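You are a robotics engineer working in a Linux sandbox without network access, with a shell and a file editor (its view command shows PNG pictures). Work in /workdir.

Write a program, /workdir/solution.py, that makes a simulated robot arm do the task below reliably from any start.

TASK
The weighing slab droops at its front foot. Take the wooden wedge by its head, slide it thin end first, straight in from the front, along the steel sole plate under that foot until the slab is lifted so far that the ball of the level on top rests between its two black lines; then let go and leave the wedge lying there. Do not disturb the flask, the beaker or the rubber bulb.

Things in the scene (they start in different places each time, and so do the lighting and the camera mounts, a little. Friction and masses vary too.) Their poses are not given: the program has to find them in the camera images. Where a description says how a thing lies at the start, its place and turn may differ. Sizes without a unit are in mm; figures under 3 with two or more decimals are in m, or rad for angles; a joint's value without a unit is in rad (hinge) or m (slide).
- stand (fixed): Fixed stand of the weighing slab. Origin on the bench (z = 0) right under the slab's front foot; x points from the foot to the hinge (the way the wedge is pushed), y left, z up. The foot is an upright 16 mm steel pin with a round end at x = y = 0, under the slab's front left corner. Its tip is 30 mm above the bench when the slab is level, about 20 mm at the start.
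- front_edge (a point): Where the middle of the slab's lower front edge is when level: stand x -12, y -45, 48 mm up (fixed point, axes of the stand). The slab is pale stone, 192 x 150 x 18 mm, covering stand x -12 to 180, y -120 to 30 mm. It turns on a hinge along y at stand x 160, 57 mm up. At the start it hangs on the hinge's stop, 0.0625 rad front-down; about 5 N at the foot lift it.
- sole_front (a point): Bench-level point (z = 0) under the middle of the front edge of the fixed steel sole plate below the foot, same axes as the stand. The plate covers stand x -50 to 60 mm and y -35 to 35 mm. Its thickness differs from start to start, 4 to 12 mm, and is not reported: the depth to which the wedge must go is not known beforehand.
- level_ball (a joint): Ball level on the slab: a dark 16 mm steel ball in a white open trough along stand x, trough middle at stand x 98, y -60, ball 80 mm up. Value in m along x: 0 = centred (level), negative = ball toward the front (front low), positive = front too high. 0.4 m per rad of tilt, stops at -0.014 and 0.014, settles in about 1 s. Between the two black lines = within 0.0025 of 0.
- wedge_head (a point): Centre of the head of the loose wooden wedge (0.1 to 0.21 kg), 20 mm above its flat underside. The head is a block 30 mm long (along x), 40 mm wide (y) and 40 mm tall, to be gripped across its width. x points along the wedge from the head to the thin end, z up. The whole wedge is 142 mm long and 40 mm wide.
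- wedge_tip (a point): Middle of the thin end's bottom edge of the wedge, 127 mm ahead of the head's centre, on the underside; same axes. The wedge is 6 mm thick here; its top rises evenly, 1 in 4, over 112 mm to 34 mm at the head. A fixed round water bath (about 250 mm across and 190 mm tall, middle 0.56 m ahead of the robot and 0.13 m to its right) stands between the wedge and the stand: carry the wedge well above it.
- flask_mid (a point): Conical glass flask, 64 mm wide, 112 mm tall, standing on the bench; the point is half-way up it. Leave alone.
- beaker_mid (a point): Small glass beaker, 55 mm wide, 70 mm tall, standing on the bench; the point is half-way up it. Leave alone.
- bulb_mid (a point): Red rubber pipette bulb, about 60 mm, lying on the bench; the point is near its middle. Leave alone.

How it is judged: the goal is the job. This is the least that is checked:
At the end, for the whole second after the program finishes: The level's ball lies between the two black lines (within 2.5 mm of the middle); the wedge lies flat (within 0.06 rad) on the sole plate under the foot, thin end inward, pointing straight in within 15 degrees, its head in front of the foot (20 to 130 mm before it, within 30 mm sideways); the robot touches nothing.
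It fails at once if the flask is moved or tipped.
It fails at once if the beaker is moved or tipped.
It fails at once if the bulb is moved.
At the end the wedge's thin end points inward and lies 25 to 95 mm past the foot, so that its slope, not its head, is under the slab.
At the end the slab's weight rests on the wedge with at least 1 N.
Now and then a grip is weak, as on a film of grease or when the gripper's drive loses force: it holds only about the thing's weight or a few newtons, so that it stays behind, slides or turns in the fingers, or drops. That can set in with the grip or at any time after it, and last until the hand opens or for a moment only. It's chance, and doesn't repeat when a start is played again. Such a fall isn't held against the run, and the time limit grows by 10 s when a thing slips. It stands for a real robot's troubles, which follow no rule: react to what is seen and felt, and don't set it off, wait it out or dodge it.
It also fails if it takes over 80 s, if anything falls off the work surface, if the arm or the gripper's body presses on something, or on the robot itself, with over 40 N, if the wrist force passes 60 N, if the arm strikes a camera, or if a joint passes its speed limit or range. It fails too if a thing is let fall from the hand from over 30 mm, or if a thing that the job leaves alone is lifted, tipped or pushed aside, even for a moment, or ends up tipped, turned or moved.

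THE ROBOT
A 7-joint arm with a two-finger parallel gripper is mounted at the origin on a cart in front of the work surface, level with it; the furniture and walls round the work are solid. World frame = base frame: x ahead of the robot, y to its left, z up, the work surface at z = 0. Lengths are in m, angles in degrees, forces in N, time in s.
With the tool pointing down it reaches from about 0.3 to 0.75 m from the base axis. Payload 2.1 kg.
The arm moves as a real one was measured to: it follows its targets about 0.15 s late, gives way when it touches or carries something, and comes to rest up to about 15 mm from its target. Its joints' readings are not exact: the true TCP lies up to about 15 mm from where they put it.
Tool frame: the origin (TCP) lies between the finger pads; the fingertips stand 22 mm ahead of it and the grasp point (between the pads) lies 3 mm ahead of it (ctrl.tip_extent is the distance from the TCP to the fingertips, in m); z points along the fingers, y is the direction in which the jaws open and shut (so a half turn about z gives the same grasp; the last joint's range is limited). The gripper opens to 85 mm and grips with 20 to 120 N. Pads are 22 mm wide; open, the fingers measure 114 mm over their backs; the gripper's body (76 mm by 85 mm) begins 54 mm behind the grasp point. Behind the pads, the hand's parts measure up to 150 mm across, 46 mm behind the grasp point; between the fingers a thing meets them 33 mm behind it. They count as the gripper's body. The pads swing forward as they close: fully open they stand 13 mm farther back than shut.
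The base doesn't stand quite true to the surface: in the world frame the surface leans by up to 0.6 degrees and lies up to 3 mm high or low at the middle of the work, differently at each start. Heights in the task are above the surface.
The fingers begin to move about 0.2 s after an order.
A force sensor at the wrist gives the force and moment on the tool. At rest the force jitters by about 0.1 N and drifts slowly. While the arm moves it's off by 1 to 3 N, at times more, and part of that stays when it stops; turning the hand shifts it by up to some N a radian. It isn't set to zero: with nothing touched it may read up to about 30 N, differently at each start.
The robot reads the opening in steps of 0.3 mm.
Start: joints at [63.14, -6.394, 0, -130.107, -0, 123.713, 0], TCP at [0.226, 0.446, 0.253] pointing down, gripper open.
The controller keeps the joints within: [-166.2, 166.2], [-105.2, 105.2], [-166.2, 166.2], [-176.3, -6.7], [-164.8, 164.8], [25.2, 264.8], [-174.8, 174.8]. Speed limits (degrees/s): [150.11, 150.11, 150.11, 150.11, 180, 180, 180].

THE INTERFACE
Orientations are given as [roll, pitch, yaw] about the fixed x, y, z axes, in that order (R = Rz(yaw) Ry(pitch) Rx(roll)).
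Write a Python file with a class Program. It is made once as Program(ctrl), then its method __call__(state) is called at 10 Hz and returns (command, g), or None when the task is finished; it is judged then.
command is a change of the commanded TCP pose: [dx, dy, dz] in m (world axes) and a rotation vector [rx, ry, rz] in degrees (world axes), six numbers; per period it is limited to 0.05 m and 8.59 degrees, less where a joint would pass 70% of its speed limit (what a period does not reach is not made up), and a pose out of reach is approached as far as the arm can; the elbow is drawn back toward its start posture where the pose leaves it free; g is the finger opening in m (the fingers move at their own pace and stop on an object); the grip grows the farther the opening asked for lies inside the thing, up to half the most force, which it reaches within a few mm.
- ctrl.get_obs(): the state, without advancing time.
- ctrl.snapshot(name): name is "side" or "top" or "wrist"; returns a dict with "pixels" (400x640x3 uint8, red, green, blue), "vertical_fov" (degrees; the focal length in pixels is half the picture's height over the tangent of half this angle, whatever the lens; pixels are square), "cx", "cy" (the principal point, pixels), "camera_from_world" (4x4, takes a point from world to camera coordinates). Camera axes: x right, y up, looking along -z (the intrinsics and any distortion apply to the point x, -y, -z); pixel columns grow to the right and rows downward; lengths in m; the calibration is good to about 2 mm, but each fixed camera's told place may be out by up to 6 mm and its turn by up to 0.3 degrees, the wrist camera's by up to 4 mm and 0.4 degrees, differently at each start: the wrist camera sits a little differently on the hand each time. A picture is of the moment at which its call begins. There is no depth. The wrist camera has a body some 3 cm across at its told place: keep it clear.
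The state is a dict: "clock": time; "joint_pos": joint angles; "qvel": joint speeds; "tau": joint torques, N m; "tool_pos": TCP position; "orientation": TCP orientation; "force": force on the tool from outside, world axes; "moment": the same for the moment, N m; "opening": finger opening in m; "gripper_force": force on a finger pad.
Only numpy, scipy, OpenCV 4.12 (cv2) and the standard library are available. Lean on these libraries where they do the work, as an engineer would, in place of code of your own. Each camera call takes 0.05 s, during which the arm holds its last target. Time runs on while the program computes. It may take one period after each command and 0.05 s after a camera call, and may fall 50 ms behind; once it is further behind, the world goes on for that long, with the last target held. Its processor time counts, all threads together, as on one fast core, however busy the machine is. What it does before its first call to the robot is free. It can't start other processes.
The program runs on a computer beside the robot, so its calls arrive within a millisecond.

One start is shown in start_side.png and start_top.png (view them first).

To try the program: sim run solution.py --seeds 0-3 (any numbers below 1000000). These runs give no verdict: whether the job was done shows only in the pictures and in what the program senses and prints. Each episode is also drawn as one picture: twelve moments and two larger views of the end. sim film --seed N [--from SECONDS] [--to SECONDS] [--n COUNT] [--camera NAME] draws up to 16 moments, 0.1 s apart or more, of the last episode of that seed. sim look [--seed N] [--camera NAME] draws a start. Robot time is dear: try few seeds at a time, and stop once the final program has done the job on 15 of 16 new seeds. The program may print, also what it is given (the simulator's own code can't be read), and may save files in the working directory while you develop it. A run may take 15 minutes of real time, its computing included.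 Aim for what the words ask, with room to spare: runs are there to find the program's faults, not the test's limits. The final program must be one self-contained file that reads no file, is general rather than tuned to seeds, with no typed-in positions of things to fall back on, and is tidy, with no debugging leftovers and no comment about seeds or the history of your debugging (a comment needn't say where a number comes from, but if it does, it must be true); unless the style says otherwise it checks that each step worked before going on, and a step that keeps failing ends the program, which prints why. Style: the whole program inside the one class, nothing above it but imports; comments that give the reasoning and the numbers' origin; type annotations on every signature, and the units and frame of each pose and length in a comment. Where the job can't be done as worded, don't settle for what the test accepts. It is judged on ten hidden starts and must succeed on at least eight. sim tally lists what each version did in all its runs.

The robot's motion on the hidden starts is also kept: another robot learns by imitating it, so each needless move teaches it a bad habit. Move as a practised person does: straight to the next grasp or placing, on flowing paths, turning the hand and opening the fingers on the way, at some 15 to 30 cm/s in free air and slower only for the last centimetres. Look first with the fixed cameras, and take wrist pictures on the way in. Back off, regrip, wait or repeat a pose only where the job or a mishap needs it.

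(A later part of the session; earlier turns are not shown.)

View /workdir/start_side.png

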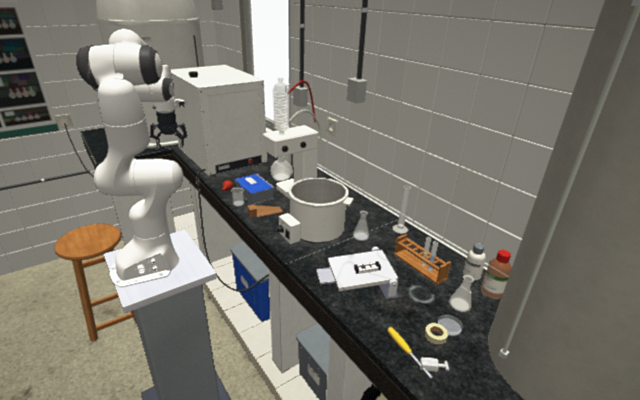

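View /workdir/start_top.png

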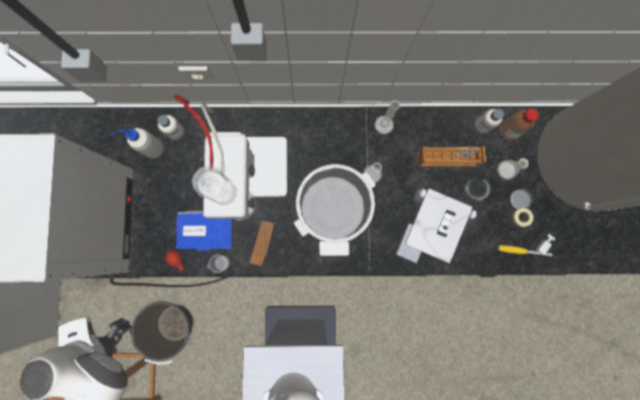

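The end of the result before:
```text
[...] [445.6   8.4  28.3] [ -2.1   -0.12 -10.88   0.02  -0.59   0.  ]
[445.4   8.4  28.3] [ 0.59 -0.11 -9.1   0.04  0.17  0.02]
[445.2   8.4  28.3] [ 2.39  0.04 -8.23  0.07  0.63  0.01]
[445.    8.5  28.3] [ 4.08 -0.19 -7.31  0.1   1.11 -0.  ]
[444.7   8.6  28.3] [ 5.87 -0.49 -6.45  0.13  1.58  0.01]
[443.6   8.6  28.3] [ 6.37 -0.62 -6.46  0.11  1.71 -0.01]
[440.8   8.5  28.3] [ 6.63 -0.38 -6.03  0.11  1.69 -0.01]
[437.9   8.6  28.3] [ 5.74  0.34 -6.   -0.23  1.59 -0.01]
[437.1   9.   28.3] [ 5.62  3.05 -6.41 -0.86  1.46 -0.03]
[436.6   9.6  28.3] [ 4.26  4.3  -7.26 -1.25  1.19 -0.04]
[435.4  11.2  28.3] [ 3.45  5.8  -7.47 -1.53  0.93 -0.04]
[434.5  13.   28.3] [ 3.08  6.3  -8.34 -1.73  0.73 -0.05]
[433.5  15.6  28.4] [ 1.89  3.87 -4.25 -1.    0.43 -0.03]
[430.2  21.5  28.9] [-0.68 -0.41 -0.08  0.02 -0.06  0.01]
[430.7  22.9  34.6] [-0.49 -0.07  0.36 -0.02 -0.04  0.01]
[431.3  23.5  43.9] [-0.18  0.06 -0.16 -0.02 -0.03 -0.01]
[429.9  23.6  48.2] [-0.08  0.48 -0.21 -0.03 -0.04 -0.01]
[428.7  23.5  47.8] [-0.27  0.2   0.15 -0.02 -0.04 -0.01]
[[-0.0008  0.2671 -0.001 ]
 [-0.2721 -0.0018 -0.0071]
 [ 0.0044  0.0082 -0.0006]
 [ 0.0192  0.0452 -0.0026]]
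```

```bash
cd /workdir; cat > ed.py <<'E'
import re
s=open('solution.py').read()
def rep(a,b):
    global s
    assert s.count(a)==1,(s.count(a),a); s=s.replace(a,b)
def fn(name,new):
    global s
    m=re.search(r'    def %s\(.*?\n(?=\n    (def |@|# ---))'%name,s,re.S); s=s[:m.start()]+new.strip('\n')+'\n'+s[m.end():]
def save(): open('solution.py','w').write(s)
E
python - <<'E'
from ed import *
rep('''        # Capped, the lit top looks like the shaded flanks, and the strongest edge is the one against the bench.
        view = {**view, "grey": np.minimum(view["grey"], 160)}
''','')
rep('''        seen, share = self._fit_slab(side, self.stand,''','''        # Capped, the slab's lit top looks like its shaded flanks, so the strongest edge is that against the bench.
        capped = {**side, "grey": np.minimum(side["grey"], 165)}
        seen, share = self._fit_slab(capped, self.stand,''')
rep('''    ARM_LAG =''','''    SENSOR = np.array([0, 0, -.247])  # tool frame: where the moment is taken, measured by dragging the fingertips
    ARM_LAG =''')
rep('gain = .25 /','gain = .2 /')
rep('''        self.jaws = self.JAWS_WIDE
''','''        self.wrenches: deque = deque(maxlen=8)
        self.jaws = self.JAWS_WIDE
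''')
rep('''        self._sense(state)
        try:''','''        self._sense(state)
        self.wrenches.append(self.wrench)
        try:''')
rep('SPEED = .27 ','SPEED = .26 ')
fn('_period','''
    def _period(self) -> float:
        """The length (s) of the last control period: a picture stretches it from 0.1 to 0.15 s."""
        return .15 if .125 < self.clock - self.goals[-1][0] < .25 else .1
''')
fn('_pick','''
    def _pick(self, under_foot: bool) -> Generator[None, None, bool]:
        """Reach for the head, correcting by wrist pictures on the way, and grip it. True if it is held."""
        self.jaws = self.JAWS_FREE if under_foot else self.JAWS_WIDE
        planned = self.lying @ self.GRASP
        way = planned[:3, 3] - self.goal[:3, 3]
        # From afar, come down from 0.15 m above: that clears the beaker and shows the wedge whole.
        across = np.linalg.norm(way[:2])
        corners = [planned[:3, 3] + [0, 0, min(.15, .06 + across)]] if across > .03 else []
        if corners and self.goal[2, 3] < corners[0][2]:
            corners.insert(0, np.r_[self.goal[:2, 3], corners[0][2]])
        seen = not corners
        for left in self._travel(corners, planned) if np.linalg.norm(way) > .006 else ():
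            if corners and .02 < left < .26:
                pose, share = self._fit_lying(self._look("wrist"), self.lying, 12 if seen else 36)
                if share > .6:
                    self.lying, self.end, seen = pose, pose @ self.GRASP, True
            if left < .06 and not seen:
                print("The wrist camera does not show the wedge where it was expected.")
                return False
            yield
        # The fingers start 0.2 s after the order, by when the arm has arrived.
        yield from self._move_jaws(self.JAWS_SHUT)
        # The jaws square the wedge to the hand in all but pitch.
        guess = np.linalg.inv(self.hand) @ self.lying
        guess[:3, :3] = self._pose(turn=(0, -self._droop(guess), 0))[:3, :3] @ self.GRASP[:3, :3]
        self.in_hand, share = self._fit_held(self._look("wrist"), guess)
        self.dbg = self._droop(guess)
        if abs(self.opening - .04) > .005 or share < .5:
            print("The jaws missed the head.")
            return False
        return True
''')
fn('_carry','''
    def _carry(self) -> Generator[None, None, bool]:
        """Fly the wedge to 9 mm above the thickest plate, guided by the fixed cameras. False if it slips."""
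        hover = self._lane_pose(self.LANDING_DEPTH, .021)
        droop = self._droop(self.in_hand)
        droop *= droop > .1

        def target() -> np.ndarray:
            return self._on_arc(hover @ self._grip_offset(), droop)

        views: deque = deque(maxlen=2)
        cameras = cycle(["top", "side", "wrist"])
        for left in self._travel(self._over_bath(target(), droop), target(), .03):
            camera = next(cameras) if left < .36 else "wrist"
            if self.opening < self.JAWS_EMPTY or (camera == "wrist" and self._slipped()):
                return False
            if camera != "wrist":
                # Put in the tool frame, pictures taken at different moments make a stereo pair.
                views.append(self._reframed(self._look(camera), self.hand))
                if len(views) == 2:
                    self._sight_hand(list(views))
                    self.end = target()
            yield
        return True
''')
rep('from collections.abc import Callable, Generator, Sequence\n','from collections.abc import Callable, Generator, Sequence\nfrom itertools import cycle\n')
rep('''    CARRY_HEIGHT =''','''    JAWS_EMPTY = .034  # m: any narrower and the 40 mm head is not between them
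    CARRY_HEIGHT =''')
rep('        if self.opening < .034:','        if self.opening < self.JAWS_EMPTY:')
rep('self._on_arc(flat, self._droop(self.in_hand), self._droop(self.in_hand))','self._on_arc(flat, self._droop(self.in_hand))')
rep('self._on_arc(flat, droop, angle)','self._on_arc(flat, angle)')
rep('flat: np.ndarray, droop: float, angle: float','flat: np.ndarray, angle: float')
fn('_touch_down','''
    def _touch_down(self) -> Generator[None, None, None]:
        """Sink until the plate, of unknown thickness, bears the thin end."""
        while self._held_pose()[2, 3] > -.008 and self.hand[2, 3] - self.goal[2, 3] < .03:
            self.unloaded = np.median(list(self.wrenches)[:-1], axis=0)
            change = self.wrench - self.unloaded
            # About 1 N at the thin end shows in the moment before it stands out of the force's noise.
            if change[2] > 2 or (change[2] > .5 and np.linalg.norm(change[3:]) > .13):
                self.goal = self._nudged(self.goal, [0, 0, .002, 0, 0, 0])  # the lagging arm would sink on
                return
            self.goal = self._nudged(self.goal, [0, 0, -.02 * self._period(), 0, 0, 0])
            yield
        raise RuntimeError("the wedge did not meet the sole plate")
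''')
fn('_slide','''
    def _slide(self) -> Generator[None, None, None]:
        """Push the wedge along the plate until the ball is about to rest in the middle, or the grip slips."""
        self.trimming = False
        times, depths = [], []
        speed, deadline = 0., self.clock + 20
        level_depth = .047  # the least it can be: the foot's 30 mm on the thickest plate
        for watch_grip in cycle([False, False, False, True]):
            depth = self._depth()
            times.append(self.clock)
            depths.append(depth)
            if depth > .018 and not (watch_grip and abs(level_depth - depth) > .004):
                # The ball shows the depth of a moment ago. While it is on its stop this is a lower bound.
                level_depth = (np.interp(self.clock - self.BALL_LAG, times, depths)
                               - self._read_ball() / self.BALL_PER_DEPTH)
            elif self._slipped():
                print("The wedge slipped in the fingers.")
                # Short of the foot the head may overhang the bench's edge: no place to let go.
                if depth > .005 or not (yield from self._still_held()):
                    return
            left = level_depth - depth
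            # The arm runs on for about 0.15 s.
            if abs(left) < .0005 or (abs(left) < .002 and (left - .15 * speed) * speed < 0):
                return
            if depth > .095 or abs(self._load(0)[0]) > 30 or self.clock > deadline:
                raise RuntimeError("the wedge goes no farther and the slab is not level")
            fastest = np.interp(depth, [.005, .035], [.06, .028])
            speed = min(np.sign(left) * np.clip(1.3 * abs(left), .005, fastest), speed + .03)
            self._glide(speed, depth)
            yield

    def _glide(self, speed: float, depth: float) -> None:
        """Move the goal along the lane at speed (m/s), giving way so that the wedge at depth (m) lies flat.

        A wedge held off the plate would sink when let go, and the slab with it.
        """
        pivot = self.TIP - min(depth - self.PLATE_FRONT, .13) / 2  # wedge x: middle of the part on the plate
        frame = self.goal @ self.misread @ self.in_hand @ self._pose((pivot, 0, 0))
        load = self._load(pivot)
        off = self._between(self._held_pose(), self._lane_pose(depth + speed * self.ARM_LAG, 0))
        shift, turn = off.reshape(2, 3) @ frame[:3, :3]
        press = np.interp(depth, [0, .03], [2, 4])  # N
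        # Only under the foot's load does the moment tell the pitch; 0.08 N m of it is noise.
        pitch = .1 * (load[4] - np.clip(load[4], -.08, .08)) if depth > 0 and abs(load[0]) > 2.5 else turn[1]
        rate = np.array([speed, 1.2 * (shift[1] + pivot * turn[2]), np.clip(.0012 * (load[2] - press), -.004, .008),
                         turn[0], np.clip(pitch, -.025, .025), 1.2 * turn[2]])
        step = rate * self._period()
        self.goal = frame @ self._pose(step[:3], step[3:]) @ np.linalg.inv(frame) @ self.goal
''')
rep('''        self.gripped = self.in_hand.copy()  # the same as the wrist camera saw it when the jaws shut
''','')
rep('''        view = self._reframed(self._look("wrist"), self.hand)
        guesses =''','''        wrist = self._look("wrist")
        guesses =''')
rep('''self._overlaps(view, guesses))]
        self.gripped, share = self._fit_held(guess)
        self.in_hand = self.gripped
''','''self._overlaps(self._reframed(wrist, self.hand), guesses))]
        self.in_hand, share = self._fit_held(wrist, guess)
''')
rep('''self._fit_held(self.gripped)
        moved = self._between(self.gripped @''','''self._fit_held(self._look("wrist"), self.in_hand)
        moved = self._between(self.in_hand @''')
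fn('_fit_held','''
    def _fit_held(self, wrist: dict, guess: np.ndarray) -> tuple[np.ndarray, float]:
        """Refine the held wedge's pose (tool frame) in a fresh wrist view: it can only slide and pitch; see _fit."""
        return self._fit([self._reframed(wrist, self.hand)], "wood", self.wedge_parts, guess,
                         [.01, .01, .01, .0002, .05, .0002], (18, 4))
''')
rep('''        yield from self._move_jaws(self.JAWS_FREE)
        pose, share =''','''        yield from self._move_jaws(self.JAWS_FREE)
        # Go on from where the hand is, without a jump in the command.
        self.goal, self.trim, self.trimming = self.hand, self._between(self.hand, self.sent), True
        pose, share =''')
rep("            self.trimming &= before > .05\n","")
rep('under_foot = self._depth() > .01','under_foot = self._depth() > .005')
save()
h=open('harness.txt').read()
h=h.replace("pickle.dump((s.log,s.shots,s.stand)","pickle.dump((s.log,[(t,n,{**v,'pixels':cv2.imencode('.jpg',v['pixels'],[1,97])[1]},a,b) for t,n,v,a,b in s.shots],s.stand)")
h=h.replace("'lane',","'droop %.1f %.1f'%(57.3*s.dbg,57.3*s._droop(s.in_hand)),'lane',")
open('harness.txt','w').write(h)
E
cat solution.py harness.txt > dev.py; sim run dev.py --seeds 0 | tee o.txt;  python show.py $(awk '/log /{print $2}' o.txt) 5.5 14.5; sim run dev.py --seeds 21 | tee o.txt; python show.py $(awk '/log /{print $2}' o.txt) 1.5 15
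```

```text
seed 0: ran (33.27 s, 0.53 s of it while the program computed)
  peaks (forces smoothed over 0.04 s; joint_speed as a share of its limit): {'wrist_N': 10.01, 'joint_speed': 0.33}
  printed:
    release t=11.0 depth 54 head [-73.   0.  11.] [0.3 1.7 0.8] droop 0.5 -0.2 lane [0. 0. 0.]
    The ball rests -4.6 mm from the middle: gripping again.
    release t=14.4 depth 57 head [-70.  -0.   9.] [0.  1.1 0. ] droop -0.6 -2.9 lane [0. 0. 0.]
    The ball rests -1.6 mm from the middle: gripping again.
    release t=19.2 depth 59 head [-68.  -2.   5.] [-0.2 -0.6 -0. ] droop -1.0 -2.1 lane [0. 0. 0.]
    The ball rests -1.5 mm from the middle: gripping again.
    The wedge slipped in the fingers.
    release t=21.8 depth 53 head [-74.   1.  10.] [ 0.5 -1.1 -1.4] droop -0.5 -0.7 lane [0. 0. 0.]
    The ball rests -4.8 mm from the middle: gripping again.
    release t=25.7 depth 61 head [-66.  -1.   5.] [-0.  -0.2 -0.1] droop -0.3 0.2 lane [0. 0. 0.]
    The ball rests +3.2 mm from the middle: gripping again.
    release t=30.3 depth 57 head [-70.   1.   5.] [ 0.  -0.2  0.3] droop 0.1 -0.2 lane [0. 0. 0.]
    The ball rests -4.2 mm from the middle: gripping again.
    Giving up: the slab is not level after 6 grips
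    log 360054
seed 0 drawn, picture: /workdir/pics/film_7_0.png
1 run
5.57 carry | 446.1 -162.6 283.2 | e 2.3 85.4 11.4 | o 39.3 63 | 3.4 1.6 -8.6 0.04 -0.01 -0.01 fit2 [-7.7 -9.7 33.4] [0.2 0. ] 0.88
5.72 carry | S -73.1 39.6 251.1 r 0.9 -1.7 11.1 | e 0.3 67.8 40.8 | o 39.3 63 | 4.6 0.1 -7.9 0.00 -0.05 -0.02 fit2 [-7.9 -9.7 32.9] [0.2 0. ] 0.91
5.87 carry | S -45.1 5.2 245.9 r 0.1 -1.3 6.2 | e -5.9 29.9 74.2 | o 39.3 63 | 4.2 -1.1 -7.8 -0.15 -0.04 -0.02 fit1 [-1.1 -1.3 29.6] [-0.4 -0. ] 0.86
6.02 carry | S -31.8 -15.3 222.7 r -0.4 0.1 2.2 | e -11.4 -0.5 89.8 | o 39.3 63 | 3.2 0.2 -7.6 -0.14 0.04 -0.01 fit2 [ -9.3 -11.   33.2] [0.2 0.2] 0.86
6.17 carry | S -23.8 -19.0 183.9 r -1.0 1.0 0.0 | e -8.5 -13.1 86.0 | o 39.3 63 | 3.2 0.2 -8.8 -0.04 -0.09 -0.00 fit2 [ -9.5 -11.2  33. ] [0.2 0.3] 0.86
6.32 carry | S -24.2 -13.9 140.2 r -1.5 1.5 -0.7 | e -5.1 -12.1 70.8 | o 39.3 63 | 2.9 0.8 -9.7 0.08 -0.13 0.00 fit1 [-1.2 -1.3 29.6] [-0.2 -0. ] 0.88
6.47 carry | S -28.9 -9.7 103.3 r -1.7 1.5 -1.3 | e -4.3 -7.7 55.2 | o 39.3 63 | 3.1 1.6 -10.8 0.12 -0.12 -0.01 fit2 [-10.6 -10.5  32.5] [0.2 0.3] 0.72
6.62 carry | S -30.2 -8.0 71.4 r -1.6 1.3 -1.7 | e -5.1 -4.6 41.7 | o 39.3 63 | 3.5 2.3 -10.3 0.11 -0.11 -0.01 fit2 [ -9.7 -10.1  35.5] [0.2 0.4] 0.72
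6.77 carry | S -30.9 -6.7 48.9 r -1.4 1.2 -1.8 | e -5.0 -3.2 26.6 | o 39.3 63 | 3.7 1.6 -10.6 0.09 -0.11 -0.01 fit1 [-1.3 -1.3 29.5] [-0.2 -0. ] 0.87
6.92 carry | S -30.8 -6.2 32.3 r -1.2 1.0 -1.7 | e -4.3 -3.1 10.9 | o 39.3 63 | 3.1 1.9 -9.5 0.10 -0.14 0.00 fit2 [-10.2  -9.6  35.1] [0.2 0.5] 0.75
7.07 touch | S -30.2 -5.7 21.7 r -1.1 0.8 -1.6 | e -3.6 -3.2 3.3 | o 39.3 63 | L 0.1 0.4 -0.2 -0.01 -0.03 -0.05
7.17 touch | S -29.6 -4.9 19.1 r -0.9 0.7 -1.4 | e -2.7 -3.1 2.7 | o 39.3 63 | L -0.0 0.9 0.8 -0.03 0.08 -0.10
7.27 touch | S -28.8 -3.4 18.4 r -0.7 0.5 -1.1 | e -1.2 -2.6 3.9 | o 39.3 63 | L -0.2 0.4 0.3 -0.02 0.03 -0.04
7.37 touch | S -28.3 -2.1 17.5 r -0.4 0.4 -0.9 | e -0.0 -2.1 5.1 | o 39.3 63 | L 0.3 0.3 0.6 -0.03 0.09 -0.04
7.47 touch | S -28.0 -1.3 16.0 r -0.2 0.3 -0.7 | e 0.7 -1.8 5.5 | o 39.3 63 | L 0.2 0.1 0.1 -0.03 0.01 -0.02
7.57 touch | S -28.0 -0.8 13.9 r -0.1 0.3 -0.5 | e 0.9 -1.4 5.4 | o 39.3 63 | L 0.2 0.4 -0.1 -0.02 0.00 -0.04
7.67 touch | S -28.4 -0.5 11.5 r 0.0 0.2 -0.4 | e 0.9 -0.9 5.0 | o 39.3 63 | L -0.2 -0.1 -0.4 -0.02 -0.04 -0.00
7.77 touch | S -28.7 -0.1 9.2 r 0.1 0.2 -0.3 | e 0.9 -0.4 4.7 | o 39.3 63 | L -0.0 0.0 0.1 -0.02 0.03 -0.01
7.87 slide | S -28.1 0.5 7.8 r 0.3 -0.0 -0.3 | e -0.6 1.7 1.2 | o 39.3 63 | L -0.3 -0.1 2.8 -0.10 0.20 -0.01 fit1 [-1.1 -1.3 29.5] [ 0. -0.] 0.87
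8.02 slide | S -27.4 1.1 7.3 r 0.5 -0.3 -0.3 | e -6.2 8.1 0.4 | o 39.3 63 | L -0.8 -0.4 3.2 -0.10 0.26 0.04 fit1 [-1.1 -1.3 29.4] [ 0.1 -0. ] 0.87
8.17 slide | S -26.7 1.2 7.3 r 0.6 -0.4 -0.4 | e -12.1 14.2 0.3 | o 39.3 63 | L -0.9 -0.1 2.3 -0.03 0.20 0.02 fit1 [-1.2 -1.3 29.5] [-0. -0.] 0.88
8.32 slide | S -21.6 1.1 8.6 r 0.8 -0.7 -0.4 | e -15.1 17.0 1.7 | o 39.3 63 | L -0.2 -0.4 0.3 -0.03 0.10 0.05 fit1 [-1.3 -1.3 29.4] [-0.2 -0. ] 0.87
8.47 slide | S -10.9 1.0 9.0 r 0.9 -1.3 -0.5 | e -14.3 16.0 2.2 | o 39.3 63 | L -0.1 -0.7 0.1 -0.04 0.05 0.07 fit1 [-1.3 -1.3 29.4] [-0.3 -0. ] 0.87
8.62 slide | S 0.5 1.4 8.0 r 0.9 -1.8 -0.5 | e -12.6 15.0 1.4 | o 39.3 63 | L 0.8 -0.7 -0.4 -0.04 0.04 0.09 fit1 [-1.3 -1.3 29.4] [-0.2 -0. ] 0.87
8.77 slide | S 10.6 1.7 6.9 r 0.8 -2.0 -0.4 | e -10.2 13.4 0.7 | o 39.3 63 | L 0.5 0.4 -0.6 -0.05 0.14 -0.03 fit1 [-1.3 -1.3 29.4] [-0.1 -0. ] 0.87
8.92 slide | S 18.2 1.4 6.0 r 0.7 -1.6 -0.3 | e -8.8 12.0 -1.2 | o 39.3 63 | L -5.1 -0.2 7.1 -0.15 2.04 0.02 fit1 [-1.3 -1.3 29.3] [-0.1 -0. ] 0.87
9.07 slide | S 20.8 1.3 6.8 r 0.5 -0.7 -0.1 | e -8.0 11.4 -0.8 | o 39.3 63 | L -6.1 -0.7 3.6 -0.22 1.52 0.04 ball -15.0
9.22 slide | S 24.6 1.4 7.7 r 0.5 -0.4 0.1 | e -7.0 10.8 0.1 | o 39.3 63 | L -5.4 -0.4 1.6 -0.10 1.31 0.06 ball -14.6
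9.37 slide | S 28.2 1.3 7.9 r 0.4 -0.2 0.2 | e -6.4 10.6 0.4 | o 39.3 63 | L -5.4 0.3 2.2 -0.11 1.24 -0.02 ball -14.6
9.52 slide | S 31.0 1.2 8.1 r 0.3 -0.1 0.3 | e -6.0 10.4 0.7 | o 39.3 63 | L -5.7 0.1 2.2 -0.08 1.19 0.01 fit1 [-1.2 -1.3 29.4] [ 0.1 -0. ] 0.87
9.67 slide | S 34.0 1.1 8.4 r 0.3 0.1 0.4 | e -6.0 10.4 0.9 | o 39.3 63 | L -5.4 -0.1 3.0 -0.08 1.22 0.04 ball -14.0
9.82 slide | S 37.0 1.0 8.6 r 0.3 0.2 0.5 | e -6.0 10.5 1.2 | o 39.3 63 | L -5.6 0.4 2.9 -0.07 1.16 -0.01 ball -13.8
9.97 slide | S 39.9 0.9 8.9 r 0.3 0.4 0.5 | e -5.8 10.3 1.5 | o 39.3 63 | L -6.2 -0.2 2.8 -0.07 1.11 0.04 ball -13.0
10.12 slide | S 43.1 0.8 9.2 r 0.3 0.6 0.6 | e -5.0 9.6 1.7 | o 39.3 63 | L -5.5 0.7 3.1 -0.06 1.11 -0.03 fit1 [-1.1 -1.3 29.4] [ 0.3 -0. ] 0.87
10.27 slide | S 46.2 0.7 9.5 r 0.3 0.7 0.6 | e -4.0 8.6 1.9 | o 39.3 63 | L -5.9 -0.0 3.4 -0.07 1.06 0.02 ball -10.0
10.42 slide | S 48.8 0.6 9.7 r 0.3 0.9 0.7 | e -3.0 7.7 1.9 | o 39.3 63 | L -6.0 0.3 4.1 -0.06 1.06 -0.00 ball -8.2
10.57 slide | S 51.0 0.6 10.0 r 0.3 1.1 0.7 | e -2.0 6.7 2.0 | o 39.3 63 | L -5.7 0.1 4.1 -0.07 1.01 0.01 ball -6.2
10.72 slide | S 52.6 0.5 10.4 r 0.3 1.2 0.7 | e -1.4 6.1 2.0 | o 39.3 63 | L -5.6 0.2 4.6 -0.08 1.01 0.01 ball -5.0
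10.87 slide | S 53.8 0.5 10.8 r 0.3 1.4 0.8 | e -1.1 5.8 2.1 | o 39.3 63 | L -5.9 0.0 4.4 -0.08 0.99 0.02 ball -3.2
11.02 move_ | S 54.4 0.4 11.2 r 0.3 1.7 0.8 | e 2.9 1.9 2.4 | o 39.3 63 | L -5.7 0.3 4.1 -0.09 0.96 -0.00 ball -0.4
11.17 move_ | S 55.2 0.3 11.7 r 0.3 1.9 0.8 | e 3.5 1.2 2.7 | o 39.3 63 | L -5.8 -0.0 4.2 -0.09 0.89 0.01
11.27 move_ | S 55.2 0.3 11.6 r 0.3 1.9 0.8 | e 3.5 1.2 2.7 | o 39.3 63 | L -2.9 0.1 4.2 -0.07 0.23 -0.00
11.37 move_ | S 54.8 -0.0 10.5 r 0.2 2.0 0.8 | e 3.0 1.2 1.6 | o 52.5 0 | L -0.1 -0.3 1.3 -0.02 0.03 0.03
11.47 let_g | S 54.6 -0.6 9.3 r 0.2 2.1 0.8 | e 2.5 0.9 0.3 | o 55.9 0 | L 0.0 -0.2 0.8 -0.04 -0.02 0.01 ball 2.6
11.62 let_g | S 54.9 -0.7 9.0 r 0.2 2.1 0.8 | e 2.7 0.6 0.0 | o 55.9 0 | L -0.1 -0.2 1.3 -0.02 0.01 -0.01 ball 0.2
11.77 let_g | S 55.2 -0.4 9.2 r 0.2 2.1 0.8 | e 3.1 0.6 0.2 | o 55.9 0 | L 0.2 -0.1 1.4 -0.03 0.02 -0.00 ball -2.4
11.92 let_g | S 55.2 -0.4 9.1 r 0.2 2.1 0.8 | e 3.1 0.6 0.2 | o 55.9 0 | L 0.3 0.1 1.4 -0.03 0.02 -0.00 ball -3.6
12.07 let_g | S 55.2 -0.4 9.1 r 0.2 2.1 0.8 | e 3.0 0.6 0.1 | o 55.9 0 | L 0.4 0.0 1.3 -0.03 0.02 -0.01 ball -4.2
12.22 let_g | S 55.2 -0.4 9.0 r 0.2 2.1 0.8 | e 3.0 0.6 0.1 | o 55.9 0 | L 0.0 0.1 1.3 -0.02 0.01 -0.01 ball -4.6
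12.37 move_ | S 55.2 -0.4 9.0 r 0.2 2.1 0.8 | e 0.0 0.0 -0.0 | o 55.9 0 | L 0.0 0.0 1.1 -0.03 -0.01 -0.00 ball -4.6 fit1 [ 504.8 -321.1   11.1] [  1.7 -41.2] 0.91
12.57 move_ | S 55.2 -0.4 9.0 r 0.2 2.1 0.8 | e -0.0 -0.0 -0.0 | o 55.9 0 | L -0.0 0.2 1.2 -0.03 0.00 -0.02
12.67 move_ | S 55.4 -0.7 9.1 r 0.1 2.1 0.7 | e 0.0 -0.3 0.1 | o 55.9 0 | L -0.0 -0.3 1.2 -0.02 -0.00 0.02
12.77 move_ | S 55.9 -0.8 9.2 r 0.0 2.0 0.5 | e 0.2 -0.6 0.2 | o 42.7 0 | L 0.0 0.0 1.4 -0.02 0.02 0.00
12.87 move_ | S 56.0 -0.4 9.5 r -0.1 2.1 0.5 | e 0.7 -0.4 0.5 | o 39.3 62 | L -2.3 -0.6 6.8 -0.34 1.01 0.05
12.97 slide | S 52.6 -0.5 6.2 r -0.1 -0.6 0.5 | e -0.4 0.6 0.5 | o 39.3 61 | L -0.5 0.3 3.4 -0.09 0.34 -0.03 fit1 [-4.3 -1.2 32.5] [ 2.9 -0. ] 0.82 ball -4.6
13.17 slide | S 52.6 -0.5 6.2 r -0.1 -0.6 0.5 | e -1.6 1.5 0.5 | o 39.3 61 | L -1.0 0.3 3.6 -0.11 0.39 -0.04 ball -4.6
13.32 slide | S 52.6 -0.5 6.3 r -0.0 -0.5 0.5 | e -2.7 2.5 0.7 | o 39.3 61 | L -0.9 0.2 2.1 -0.08 0.25 0.01 ball -4.6
13.47 slide | S 52.6 -0.5 6.4 r -0.0 -0.3 0.5 | e -3.8 3.5 0.8 | o 39.3 61 | L -2.7 0.2 2.5 -0.09 0.41 0.03 fit1 [-4.2 -1.2 32.6] [ 3.2 -0. ] 0.82
13.62 slide | S 52.5 -0.5 6.4 r -0.0 -0.1 0.4 | e -4.9 4.5 0.8 | o 39.3 61 | L -3.9 0.1 2.7 -0.09 0.55 0.04 ball -4.6
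13.77 slide | S 52.5 -0.4 6.8 r -0.0 0.2 0.3 | e -5.9 5.5 0.9 | o 39.3 61 | L -4.9 0.1 3.6 -0.07 0.79 0.01 ball -4.6
13.92 slide | S 53.0 -0.2 7.4 r -0.0 0.5 0.2 | e -6.4 6.2 1.4 | o 39.3 61 | L -5.5 -0.2 3.4 -0.06 0.83 0.04 ball -4.6
14.07 slide | S 54.2 -0.1 7.8 r 0.0 0.7 0.1 | e -6.3 6.1 1.5 | o 39.3 61 | L -5.7 0.3 3.9 -0.09 0.85 -0.01 fit1 [-4.  -1.2 32.7] [ 3.6 -0. ] 0.82
14.22 slide | S 55.7 -0.1 8.2 r 0.0 0.9 0.1 | e -5.8 5.6 1.6 | o 39.3 61 | L -5.4 0.0 3.9 -0.07 0.83 0.01 ball -3.6
14.37 move_ | S 57.1 -0.0 8.5 r 0.0 1.1 0.0 | e -1.4 1.3 1.9 | o 39.3 61 | L -5.6 -0.1 4.0 -0.07 0.81 0.01 ball -1.8
seed 21: ran (22.66 s, 0.61 s of it while the program computed)
  peaks (forces smoothed over 0.04 s; joint_speed as a share of its limit): {'wrist_N': 9.5, 'joint_speed': 0.43}
  printed:
    release t=14.1 depth 62 head [-62. -22.   5.] [-0.1  2.4 10.9] droop 0.5 0.5 lane [-10.  15.  11.]
    The ball rests -6.1 mm from the middle: gripping again.
    release t=17.6 depth 69 head [-56. -21.   5.] [-0.  -0.  10.7] droop 0.0 -2.9 lane [-10.  15.  11.]
    Done: the ball rests -0.8 mm from the middle.
    end t=19.6
    TRUTH ball -0.6 (line gap 22.9)
    log 299226
seed 21 drawn, picture: /workdir/pics/film_8_21.png
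1 run
1.59 pick | 321.3 264.2 216.9 | e -26.6 52.9 9.0 | o 66.1 0 | -3.9 2.9 -0.7 -0.04 -0.10 -0.12
1.69 pick | 332.5 241.5 212.9 | e -27.3 52.9 9.2 | o 66.1 0 | -2.3 3.8 -0.3 -0.04 -0.09 -0.11
1.79 pick | 343.7 218.8 209.0 | e -27.9 53.0 9.4 | o 66.1 0 | -3.1 4.5 -0.9 -0.04 -0.11 -0.10
1.89 pick | 355.0 196.0 205.2 | e -28.4 53.0 9.8 | o 66.1 0 | -2.5 2.2 -2.3 -0.03 -0.11 -0.09 fit1 [443.9  25.    6.3] [-0. -6.] 0.96
2.04 pick | 369.9 164.1 200.7 | e -33.5 60.1 8.2 | o 66.1 0 | -3.1 2.0 -0.5 -0.15 -0.15 -0.05 fit1 [443.   24.7   5.9] [-0.  -5.8] 0.96
2.19 pick | 379.4 143.0 198.7 | e -41.8 74.7 16.5 | o 66.1 0 | -3.8 2.9 -0.4 0.02 -0.04 -0.05 fit1 [443.5  23.2   2. ] [-0.  -5.8] 0.84
2.34 pick | 394.4 109.7 195.6 | e -41.2 69.9 38.6 | o 66.1 0 | -2.9 4.3 1.2 -0.05 -0.08 -0.03 fit1 [4.427e+02 2.270e+01 1.000e-01] [-0.  -6.1] 0.72
2.49 pick | 411.2 68.8 188.1 | e -30.8 42.6 67.5 | o 66.1 0 | -1.6 1.4 0.3 -0.21 -0.11 -0.01 fit1 [439.4  23.8   4.5] [-0.1 -5.4] 0.85
2.64 pick | 424.4 38.3 168.8 | e -16.9 13.6 78.0 | o 66.1 0 | -2.4 1.3 0.8 -0.19 -0.11 0.01 fit1 [437.9  23.9   4.7] [-0.1 -5.4] 1.00
2.79 pick | 432.0 23.5 134.8 | e -7.9 -0.8 67.7 | o 66.1 0 | -3.8 2.3 -1.1 -0.13 -0.11 0.01 fit1 [437.2  24.5   4.5] [-0.1 -5.2] 1.00
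2.94 pick | 434.1 19.7 97.7 | e -4.7 -4.7 47.9 | o 66.1 0 | -4.2 1.9 -1.5 -0.05 -0.09 0.01
3.04 pick | 434.0 20.1 77.8 | e -4.1 -4.4 36.1 | o 66.1 0 | -3.9 3.8 -1.0 -0.03 -0.10 0.00
3.14 pick | 433.5 21.7 59.6 | e -4.3 -2.8 23.3 | o 66.1 0 | -3.2 3.1 -1.0 0.01 -0.10 0.01
3.24 pick | 432.3 22.1 44.1 | e -5.2 -2.4 10.1 | o 66.1 0 | -3.1 2.9 -1.4 0.00 -0.06 0.00
3.34 pick | 432.6 21.8 34.4 | e -4.6 -2.7 0.9 | o 66.1 0 | -3.3 2.2 -1.1 0.00 -0.07 0.02
3.44 move_ | 434.6 21.8 30.3 | e -2.6 -2.7 -3.1 | o 66.1 0 | -3.3 2.8 -1.4 -0.01 -0.10 0.00
3.54 move_ | 436.8 22.2 30.2 | e -0.4 -2.4 -3.2 | o 66.1 0 | -3.5 3.0 -0.5 -0.01 -0.10 0.01
3.64 move_ | 438.8 22.8 31.0 | e 1.7 -1.8 -2.4 | o 66.1 0 | -3.2 2.6 -0.4 -0.02 -0.10 0.00
3.74 move_ | 439.8 23.4 31.3 | e 2.6 -1.2 -2.1 | o 52.9 0 | -3.2 2.5 -0.3 -0.02 -0.10 0.00
3.84 move_ | 440.4 24.2 31.8 | e 3.2 -0.3 -1.7 | o 39.3 61 | -2.9 2.7 -0.8 0.15 -0.14 0.03
3.94 carry | 441.1 24.9 32.5 | e 3.9 0.6 -7.0 | o 39.3 61 | -4.0 2.5 -1.8 -0.03 0.02 0.02 fit1 [-2.2 -0.  28.4] [-0.5 -0. ] 0.91 fit1 [-2.2 -0.  28.4] [-0.4 -0. ] 0.91
4.14 carry | 440.9 25.5 32.3 | e 3.7 0.4 -29.7 | o 39.3 61 | -3.1 2.4 -1.3 -0.02 -0.02 0.00 fit1 [-2.2 -0.  28.4] [-0.4 -0. ] 0.91
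4.29 carry | 441.6 25.1 33.3 | e 3.7 -5.4 -64.3 | o 39.3 61 | -3.4 2.1 -2.5 -0.04 0.05 0.00 fit1 [-2.2 -0.  28.4] [-0.5 -0. ] 0.91
4.44 carry | 446.6 26.6 46.2 | e 7.7 -11.2 -89.6 | o 39.3 61 | -3.2 1.5 -2.0 -0.07 -0.01 0.00 fit1 [-2.3 -0.  28.4] [-0.5 -0. ] 0.91
4.59 carry | 451.9 32.5 79.7 | e 12.0 -13.3 -94.3 | o 39.3 61 | -3.5 2.7 -1.2 -0.07 -0.06 -0.01 fit1 [-2.2 -0.  28.3] [-0.4 -0. ] 0.91
4.74 carry | 453.7 38.6 125.1 | e 12.9 -13.6 -87.3 | o 39.3 61 | -2.5 3.1 -0.9 -0.08 -0.07 -0.02 fit1 [-2.2 -0.  28.4] [-0.4 -0. ] 0.91
4.89 carry | 451.2 47.1 168.5 | e 11.4 1.8 -81.7 | o 39.3 61 | -3.8 3.5 -0.9 -0.05 -0.03 0.01 fit1 [-2.2 -0.  28.4] [-0.4 -0. ] 0.91
5.04 carry | 449.4 55.5 207.9 | e 13.3 39.8 -65.7 | o 39.3 61 | -2.7 4.3 0.1 0.04 -0.04 0.01 fit1 [-2.1 -0.  28.5] [-0.3 -0. ] 0.91
5.19 carry | 448.5 52.6 245.7 | e 17.3 75.1 -33.3 | o 39.3 61 | -2.1 5.1 -1.8 0.14 -0.07 0.01 fit1 [-2.1 -0.  28.5] [-0.3 -0. ] 0.91
5.34 carry | 445.1 25.0 274.1 | e 18.8 86.1 -4.9 | o 39.3 61 | -2.3 2.8 0.3 0.04 -0.07 0.03 fit1 [-2.1 -0.  28.5] [-0.3 -0. ] 0.91
5.49 carry | 438.6 -17.9 284.4 | e 17.4 81.9 5.4 | o 39.3 61 | -3.6 4.2 0.2 -0.11 0.01 0.01
5.64 carry | 433.4 -59.2 284.1 | e 17.0 79.3 5.1 | o 39.3 61 | -2.4 3.4 -1.0 -0.09 -0.03 0.04 fit2 [ -6.1 -15.7  34.5] [-0.5 -0.2] 0.90
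5.79 carry | 426.3 -97.7 282.4 | e 16.6 85.3 5.6 | o 39.3 61 | -1.4 0.7 -2.1 -0.08 -0.05 0.04 fit1 [-1.7 -0.1 28.8] [ 0.1 -0. ] 0.92
5.94 carry | S -97.0 38.1 247.9 r 0.7 -0.3 19.7 | e 12.1 84.1 22.4 | o 39.3 61 | -4.1 3.1 -1.6 -0.05 -0.04 0.05 fit2 [ -6.  -13.4  33.6] [-0.5 -0.3] 0.94
6.09 carry | S -73.3 1.1 249.3 r 0.9 -0.3 17.7 | e 4.3 61.3 56.2 | o 39.3 61 | -4.3 2.7 -0.3 -0.14 -0.05 0.06 fit2 [ -6.  -13.2  32.5] [-0.5 -0.5] 0.94
6.24 carry | S -52.9 -33.6 238.0 r 0.9 0.1 16.0 | e -5.8 27.3 83.7 | o 39.3 61 | -5.4 0.4 0.6 -0.22 0.04 0.07 fit1 [-2.1 -0.  28.6] [-0.4 -0. ] 0.91
6.39 carry | S -37.0 -53.4 208.3 r -0.1 0.6 15.1 | e -9.0 3.4 93.4 | o 39.3 61 | -5.4 2.3 -1.2 -0.22 0.02 0.07 fit2 [ -5.3 -13.4  32.7] [-0.5 -0.5] 0.94
6.54 carry | S -32.1 -56.0 164.7 r -0.7 1.2 14.8 | e -6.7 -1.2 83.2 | o 39.3 61 | -2.2 1.6 -1.6 -0.04 -0.06 0.08 fit2 [ -5.2 -13.2  34. ] [-0.5 -0.5] 0.94
6.69 carry | S -32.2 -55.2 122.5 r -0.8 1.5 14.8 | e -5.8 -0.6 65.7 | o 39.3 61 | -3.8 1.7 -2.1 0.01 -0.08 0.08 fit1 [-2.2 -0.1 28.6] [-0.3 -0. ] 0.92
6.84 carry | S -31.5 -57.3 89.0 r -0.8 1.5 14.7 | e -6.3 -1.6 49.9 | o 39.3 61 | -3.5 2.5 -2.3 -0.01 -0.05 0.07 fit2 [ -5.2 -12.3  33.4] [-0.5 -0.5] 0.94
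6.99 carry | S -29.8 -57.5 60.8 r -0.7 1.4 14.6 | e -5.9 -2.5 36.0 | o 39.3 61 | -3.4 3.1 -3.2 -0.01 -0.07 0.06 fit2 [ -4.3 -11.9  35.9] [-0.5 -0.5] 0.94
7.14 carry | S -29.1 -56.6 40.9 r -0.6 1.2 14.6 | e -4.7 -2.9 20.2 | o 39.3 61 | -2.8 3.2 -3.1 -0.01 -0.09 0.06 fit1 [-2.2 -0.1 28.5] [-0.4 -0. ] 0.92
7.29 carry | S -29.1 -56.5 26.9 r -0.6 1.1 14.6 | e -3.9 -3.3 5.5 | o 39.3 61 | -2.2 1.8 -3.1 0.01 -0.09 0.06 fit2 [ -4.7 -11.5  35.5] [-0.5 -0.4] 0.93
7.44 touch | S -28.8 -55.8 19.5 r -0.5 0.9 14.7 | e -3.3 -2.9 1.1 | o 39.3 61 | L 0.3 0.1 0.4 0.00 0.06 -0.01
7.54 touch | S -28.3 -54.8 18.5 r -0.5 0.8 14.7 | e -2.3 -2.7 2.2 | o 39.3 61 | L -0.3 0.0 1.1 0.02 0.13 0.01
7.64 touch | S -27.6 -53.4 18.5 r -0.3 0.6 14.7 | e -1.0 -2.1 4.1 | o 39.3 61 | L -0.2 0.3 1.3 0.01 0.13 -0.03
7.74 touch | S -27.2 -52.1 17.9 r -0.1 0.4 14.8 | e 0.1 -1.6 5.5 | o 39.3 61 | L 0.1 -0.1 1.1 0.01 0.13 0.02
7.84 touch | S -27.0 -51.5 16.6 r 0.0 0.3 14.8 | e 0.6 -1.3 6.1 | o 39.3 61 | L 0.2 0.4 1.1 -0.02 0.13 -0.05
7.94 touch | S -27.2 -51.2 14.4 r 0.1 0.2 14.9 | e 0.6 -1.0 6.0 | o 39.3 61 | L -0.2 0.4 -0.1 -0.02 -0.00 -0.05
8.04 touch | S -27.5 -51.1 11.9 r 0.1 0.2 14.9 | e 0.4 -0.6 5.5 | o 39.3 61 | L -0.3 -0.4 -0.2 0.00 -0.02 0.05
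8.14 touch | S -27.8 -50.9 9.5 r 0.1 0.1 14.9 | e 0.4 -0.4 5.0 | o 39.3 61 | L -0.2 0.4 0.0 -0.01 0.02 -0.04
8.24 touch | S -27.9 -50.8 7.2 r 0.1 0.1 14.9 | e 0.4 -0.2 4.8 | o 39.3 61 | L 0.5 0.2 -0.2 -0.02 -0.01 -0.02
8.34 touch | S -27.9 -50.6 5.2 r 0.1 0.0 14.9 | e 0.4 -0.1 4.7 | o 39.3 61 | L 0.2 -0.2 -0.3 0.00 -0.02 0.02
8.44 slide | S -27.0 -50.3 3.9 r 0.1 -0.2 14.9 | e -1.5 0.9 1.4 | o 39.3 61 | L -0.4 -0.3 2.2 -0.02 0.13 0.03 fit1 [-2.1 -0.  28.5] [-0. -0.] 0.91
8.59 slide | S -25.9 -49.8 3.4 r 0.2 -0.5 14.9 | e -8.7 4.6 0.5 | o 39.3 61 | L -0.7 -0.3 3.2 -0.01 0.23 0.05 fit1 [-2.  -0.1 28.5] [ 0. -0.] 0.92
8.74 slide | S -25.4 -49.4 3.4 r 0.3 -0.6 14.8 | e -16.3 8.5 0.4 | o 39.3 61 | L -0.8 -0.5 2.0 -0.05 0.15 0.05 fit1 [-2.1 -0.1 28.5] [-0.1 -0. ] 0.92
8.89 slide | S -20.4 -47.3 4.7 r 0.4 -0.9 14.9 | e -19.4 10.8 1.8 | o 39.3 61 | L -0.4 -0.6 -0.3 -0.01 0.02 0.06 fit1 [-2.2 -0.1 28.5] [-0.3 -0. ] 0.91
9.04 slide | S -10.2 -44.0 5.2 r 0.3 -1.5 15.0 | e -18.1 10.2 2.4 | o 39.3 61 | L 0.1 -0.3 0.0 0.01 0.04 0.04 fit1 [-2.2 -0.1 28.5] [-0.3 -0. ] 0.91
9.19 slide | S 0.6 -41.2 4.3 r 0.2 -2.0 15.1 | e -16.8 8.8 1.7 | o 39.3 61 | L -0.2 0.9 -0.4 -0.04 -0.00 -0.09 fit1 [-2.2 -0.  28.4] [-0.4 -0. ] 0.91
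9.34 slide | S 10.2 -38.5 3.2 r 0.1 -2.1 15.2 | e -14.5 7.1 0.8 | o 39.3 61 | L -0.3 -0.2 0.4 -0.01 0.09 0.02 fit1 [-2.2 -0.  28.4] [-0.4 -0. ] 0.91
9.49 slide | S 19.1 -35.5 3.1 r 0.2 -2.0 15.1 | e -11.1 5.3 0.9 | o 39.3 61 | L 0.3 0.3 0.8 -0.02 0.10 -0.03 fit1 [-2.3 -0.  28.4] [-0.4 -0. ] 0.91
9.64 slide | S 25.2 -33.0 3.7 r 0.4 -1.5 14.6 | e -6.3 3.0 1.3 | o 39.3 61 | L -2.5 -0.0 3.0 -0.16 0.99 0.01 ball -14.8
9.79 slide | S 27.7 -31.7 4.4 r 0.5 -0.9 13.9 | e -6.0 3.2 1.5 | o 39.3 61 | L -4.5 -0.5 4.4 -0.26 1.53 0.05 ball -14.8
9.94 slide | S 28.8 -30.8 4.8 r 0.5 -0.5 13.4 | e -7.9 4.7 1.6 | o 39.3 62 | L -4.3 -0.5 4.3 -0.29 1.50 0.05 ball -14.8
10.09 slide | S 30.3 -29.9 4.9 r 0.5 -0.3 12.9 | e -9.2 6.1 1.4 | o 39.3 61 | L -4.6 -0.1 4.4 -0.27 1.49 0.02 fit1 [-2.3 -0.  28.4] [-0.5 -0. ] 0.91
10.24 slide | S 33.2 -28.6 5.1 r 0.4 -0.1 12.6 | e -9.6 7.1 1.3 | o 39.3 61 | L -4.7 -0.6 4.2 -0.22 1.40 0.08 ball -15.0
10.39 slide | S 36.9 -27.3 5.1 r 0.4 0.0 12.3 | e -9.0 7.3 1.3 | o 39.3 61 | L -4.9 0.1 3.6 -0.17 1.23 0.04 ball -14.8
10.54 slide | S 40.8 -26.2 5.1 r 0.3 0.2 12.0 | e -7.8 7.1 1.2 | o 39.3 61 | L -4.4 -0.1 3.4 -0.14 1.11 0.06 ball -14.2
10.69 slide | S 44.7 -25.2 5.2 r 0.3 0.3 11.8 | e -6.1 6.3 1.2 | o 39.3 61 | L -4.6 0.3 3.4 -0.13 0.97 0.03 fit1 [-2.1 -0.  28.4] [ 0.1 -0. ] 0.91
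10.84 slide | S 48.2 -24.5 5.2 r 0.3 0.4 11.6 | e -5.4 6.0 1.3 | o 39.3 61 | L -4.8 0.2 2.9 -0.10 0.80 0.06 ball -13.8
10.99 slide | S 51.0 -23.9 5.3 r 0.2 0.6 11.4 | e -5.2 6.0 1.5 | o 39.3 61 | L -5.1 0.3 3.0 -0.08 0.72 0.06 ball -13.2
11.14 slide | S 53.7 -23.4 5.5 r 0.2 0.7 11.3 | e -5.2 6.1 1.7 | o 39.3 61 | L -4.6 0.2 2.8 -0.09 0.66 0.07 ball -12.6
11.29 slide | S 56.5 -23.0 5.7 r 0.2 0.9 11.2 | e -4.6 5.7 2.0 | o 39.3 61 | L -4.3 0.2 2.8 -0.10 0.62 0.06 fit1 [-1.9 -0.  28.4] [ 0.3 -0. ] 0.91
11.44 slide | S 59.5 -22.5 5.9 r 0.2 1.0 11.2 | e -3.5 4.9 2.2 | o 39.3 61 | L -4.6 0.2 3.2 -0.10 0.59 0.06 ball -9.2
11.59 slide | S 62.1 -22.0 6.2 r 0.2 1.2 11.1 | e -2.1 4.0 2.3 | o 39.3 61 | L -4.8 0.6 3.8 -0.11 0.59 0.03 ball -7.2
11.74 slide | S 64.2 -21.7 6.4 r 0.1 1.3 11.1 | e -1.1 3.2 2.3 | o 39.3 61 | L -4.5 0.3 4.0 -0.11 0.56 0.05 ball -5.4
11.89 slide | S 65.7 -21.4 6.7 r 0.1 1.5 11.0 | e -0.5 2.8 2.4 | o 39.3 61 | L -4.5 -0.0 4.0 -0.11 0.52 0.07 ball -4.0
12.04 slide | S 66.7 -21.2 7.0 r 0.1 1.7 11.0 | e -0.3 2.7 2.5 | o 39.3 61 | L -4.6 0.3 4.5 -0.12 0.52 0.04 ball -3.0
12.19 slide | S 67.6 -21.1 7.4 r 0.1 1.9 11.0 | e 1.0 1.8 2.5 | o 39.3 61 | L -4.7 0.2 4.2 -0.13 0.48 0.03 ball 0.2
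12.34 slide | S 68.4 -20.9 7.3 r 0.1 2.1 11.0 | e 2.7 0.6 2.0 | o 39.3 61 | L -4.6 0.0 4.5 -0.14 0.48 0.06 ball 2.8
12.49 slide | S 68.7 -20.9 7.8 r 0.1 2.3 11.0 | e 4.0 -0.3 2.1 | o 39.3 61 | L -3.7 0.2 3.8 -0.14 0.31 0.02 fit1 [-1.8 -0.1 28.6] [ 0.7 -0. ] 0.92
12.64 slide | S 68.6 -20.9 7.9 r 0.1 2.4 11.0 | e 5.3 -1.3 2.1 | o 39.3 61 | L -3.1 0.2 3.6 -0.15 0.13 0.03 ball 5.0
12.79 slide | S 68.6 -20.9 8.0 r 0.1 2.4 11.0 | e 6.8 -2.4 2.4 | o 39.3 61 | L -2.3 0.2 3.5 -0.16 -0.03 0.03 ball 5.4
12.94 slide | S 68.5 -20.9 8.0 r 0.1 2.4 11.0 | e 8.2 -3.4 2.4 | o 39.3 61 | L -1.9 0.1 3.9 -0.15 -0.15 0.05 ball 5.4
13.09 slide | S 68.5 -21.0 7.9 r 0.1 2.4 11.0 | e 9.7 -4.4 2.5 | o 39.3 61 | L -1.4 0.1 3.8 -0.17 -0.29 0.06 fit1 [-1.8 -0.1 28.6] [ 0.7 -0. ] 0.92
13.24 slide | S 68.5 -21.0 7.9 r 0.0 2.4 11.0 | e 11.3 -5.5 2.5 | o 39.3 61 | L -1.0 -0.1 4.1 -0.16 -0.38 0.06 ball 6.0
13.39 slide | S 68.4 -21.0 7.8 r 0.0 2.5 11.0 | e 12.9 -6.6 2.5 | o 39.3 61 | L 0.1 0.0 4.2 -0.15 -0.66 0.05 ball 6.0
13.54 slide | S 68.0 -21.0 7.5 r 0.0 2.5 11.0 | e 14.1 -7.4 2.4 | o 39.3 60 | L 0.6 -0.4 3.5 -0.27 -0.57 0.03 ball 5.8
13.69 slide | S 65.8 -21.7 6.1 r -0.0 2.7 10.9 | e 13.3 -7.2 0.7 | o 39.3 60 | L 0.4 -0.3 5.9 -0.23 -0.77 0.05 fit1 [-1.1 -0.3 29. ] [ 1.6 -0. ] 0.92
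13.84 slide | S 64.7 -21.9 5.6 r -0.1 2.7 10.9 | e 13.1 -7.2 0.4 | o 39.3 60 | L 1.3 -0.3 4.2 -0.20 -0.90 0.04 ball 4.2
13.99 slide | S 63.4 -22.2 5.3 r -0.1 2.5 10.9 | e 12.6 -7.0 0.2 | o 39.3 60 | L 1.7 -0.2 4.6 -0.21 -0.84 0.03 ball 3.4
14.14 move_ | S 62.2 -22.5 5.1 r -0.1 2.4 10.9 | e 10.2 -5.4 0.1 | o 39.3 60 | L 1.8 -0.2 4.6 -0.23 -0.74 0.03 ball 1.2
14.29 move_ | S 61.0 -22.6 5.0 r -0.0 2.2 10.9 | e 9.1 -4.7 0.0 | o 39.3 60 | L 1.1 -0.3 4.5 -0.24 -0.63 0.04
14.39 move_ | S 60.6 -22.7 5.1 r -0.0 2.3 10.9 | e 8.8 -4.4 0.0 | o 39.3 60 | L 0.1 -0.1 4.8 -0.27 -0.34 0.04
14.49 move_ | S 57.9 -23.0 3.5 r 0.0 2.5 10.9 | e 6.8 -2.9 -1.6 | o 52.5 0 | L -0.3 0.3 1.0 -0.01 -0.00 -0.01
14.59 let_g | S 55.4 -23.3 2.0 r 0.0 2.8 10.8 | e 4.9 -1.5 -3.1 | o 55.9 0 | L -0.2 0.1 0.9 0.00 -0.02 -0.00 ball -4.4
14.74 let_g | S 55.1 -23.3 1.8 r 0.1 2.8 10.8 | e 4.7 -1.3 -3.3 | o 55.9 0 | L 0.1 -0.1 0.9 0.00 -0.04 0.02 ball -5.0
14.89 let_g | S 55.1 -23.3 1.8 r 0.1 2.8 10.8 | e 4.6 -1.3 -3.3 | o 55.9 0 | L -0.1 -0.1 1.0 0.00 -0.03 0.01 ball -5.6
```

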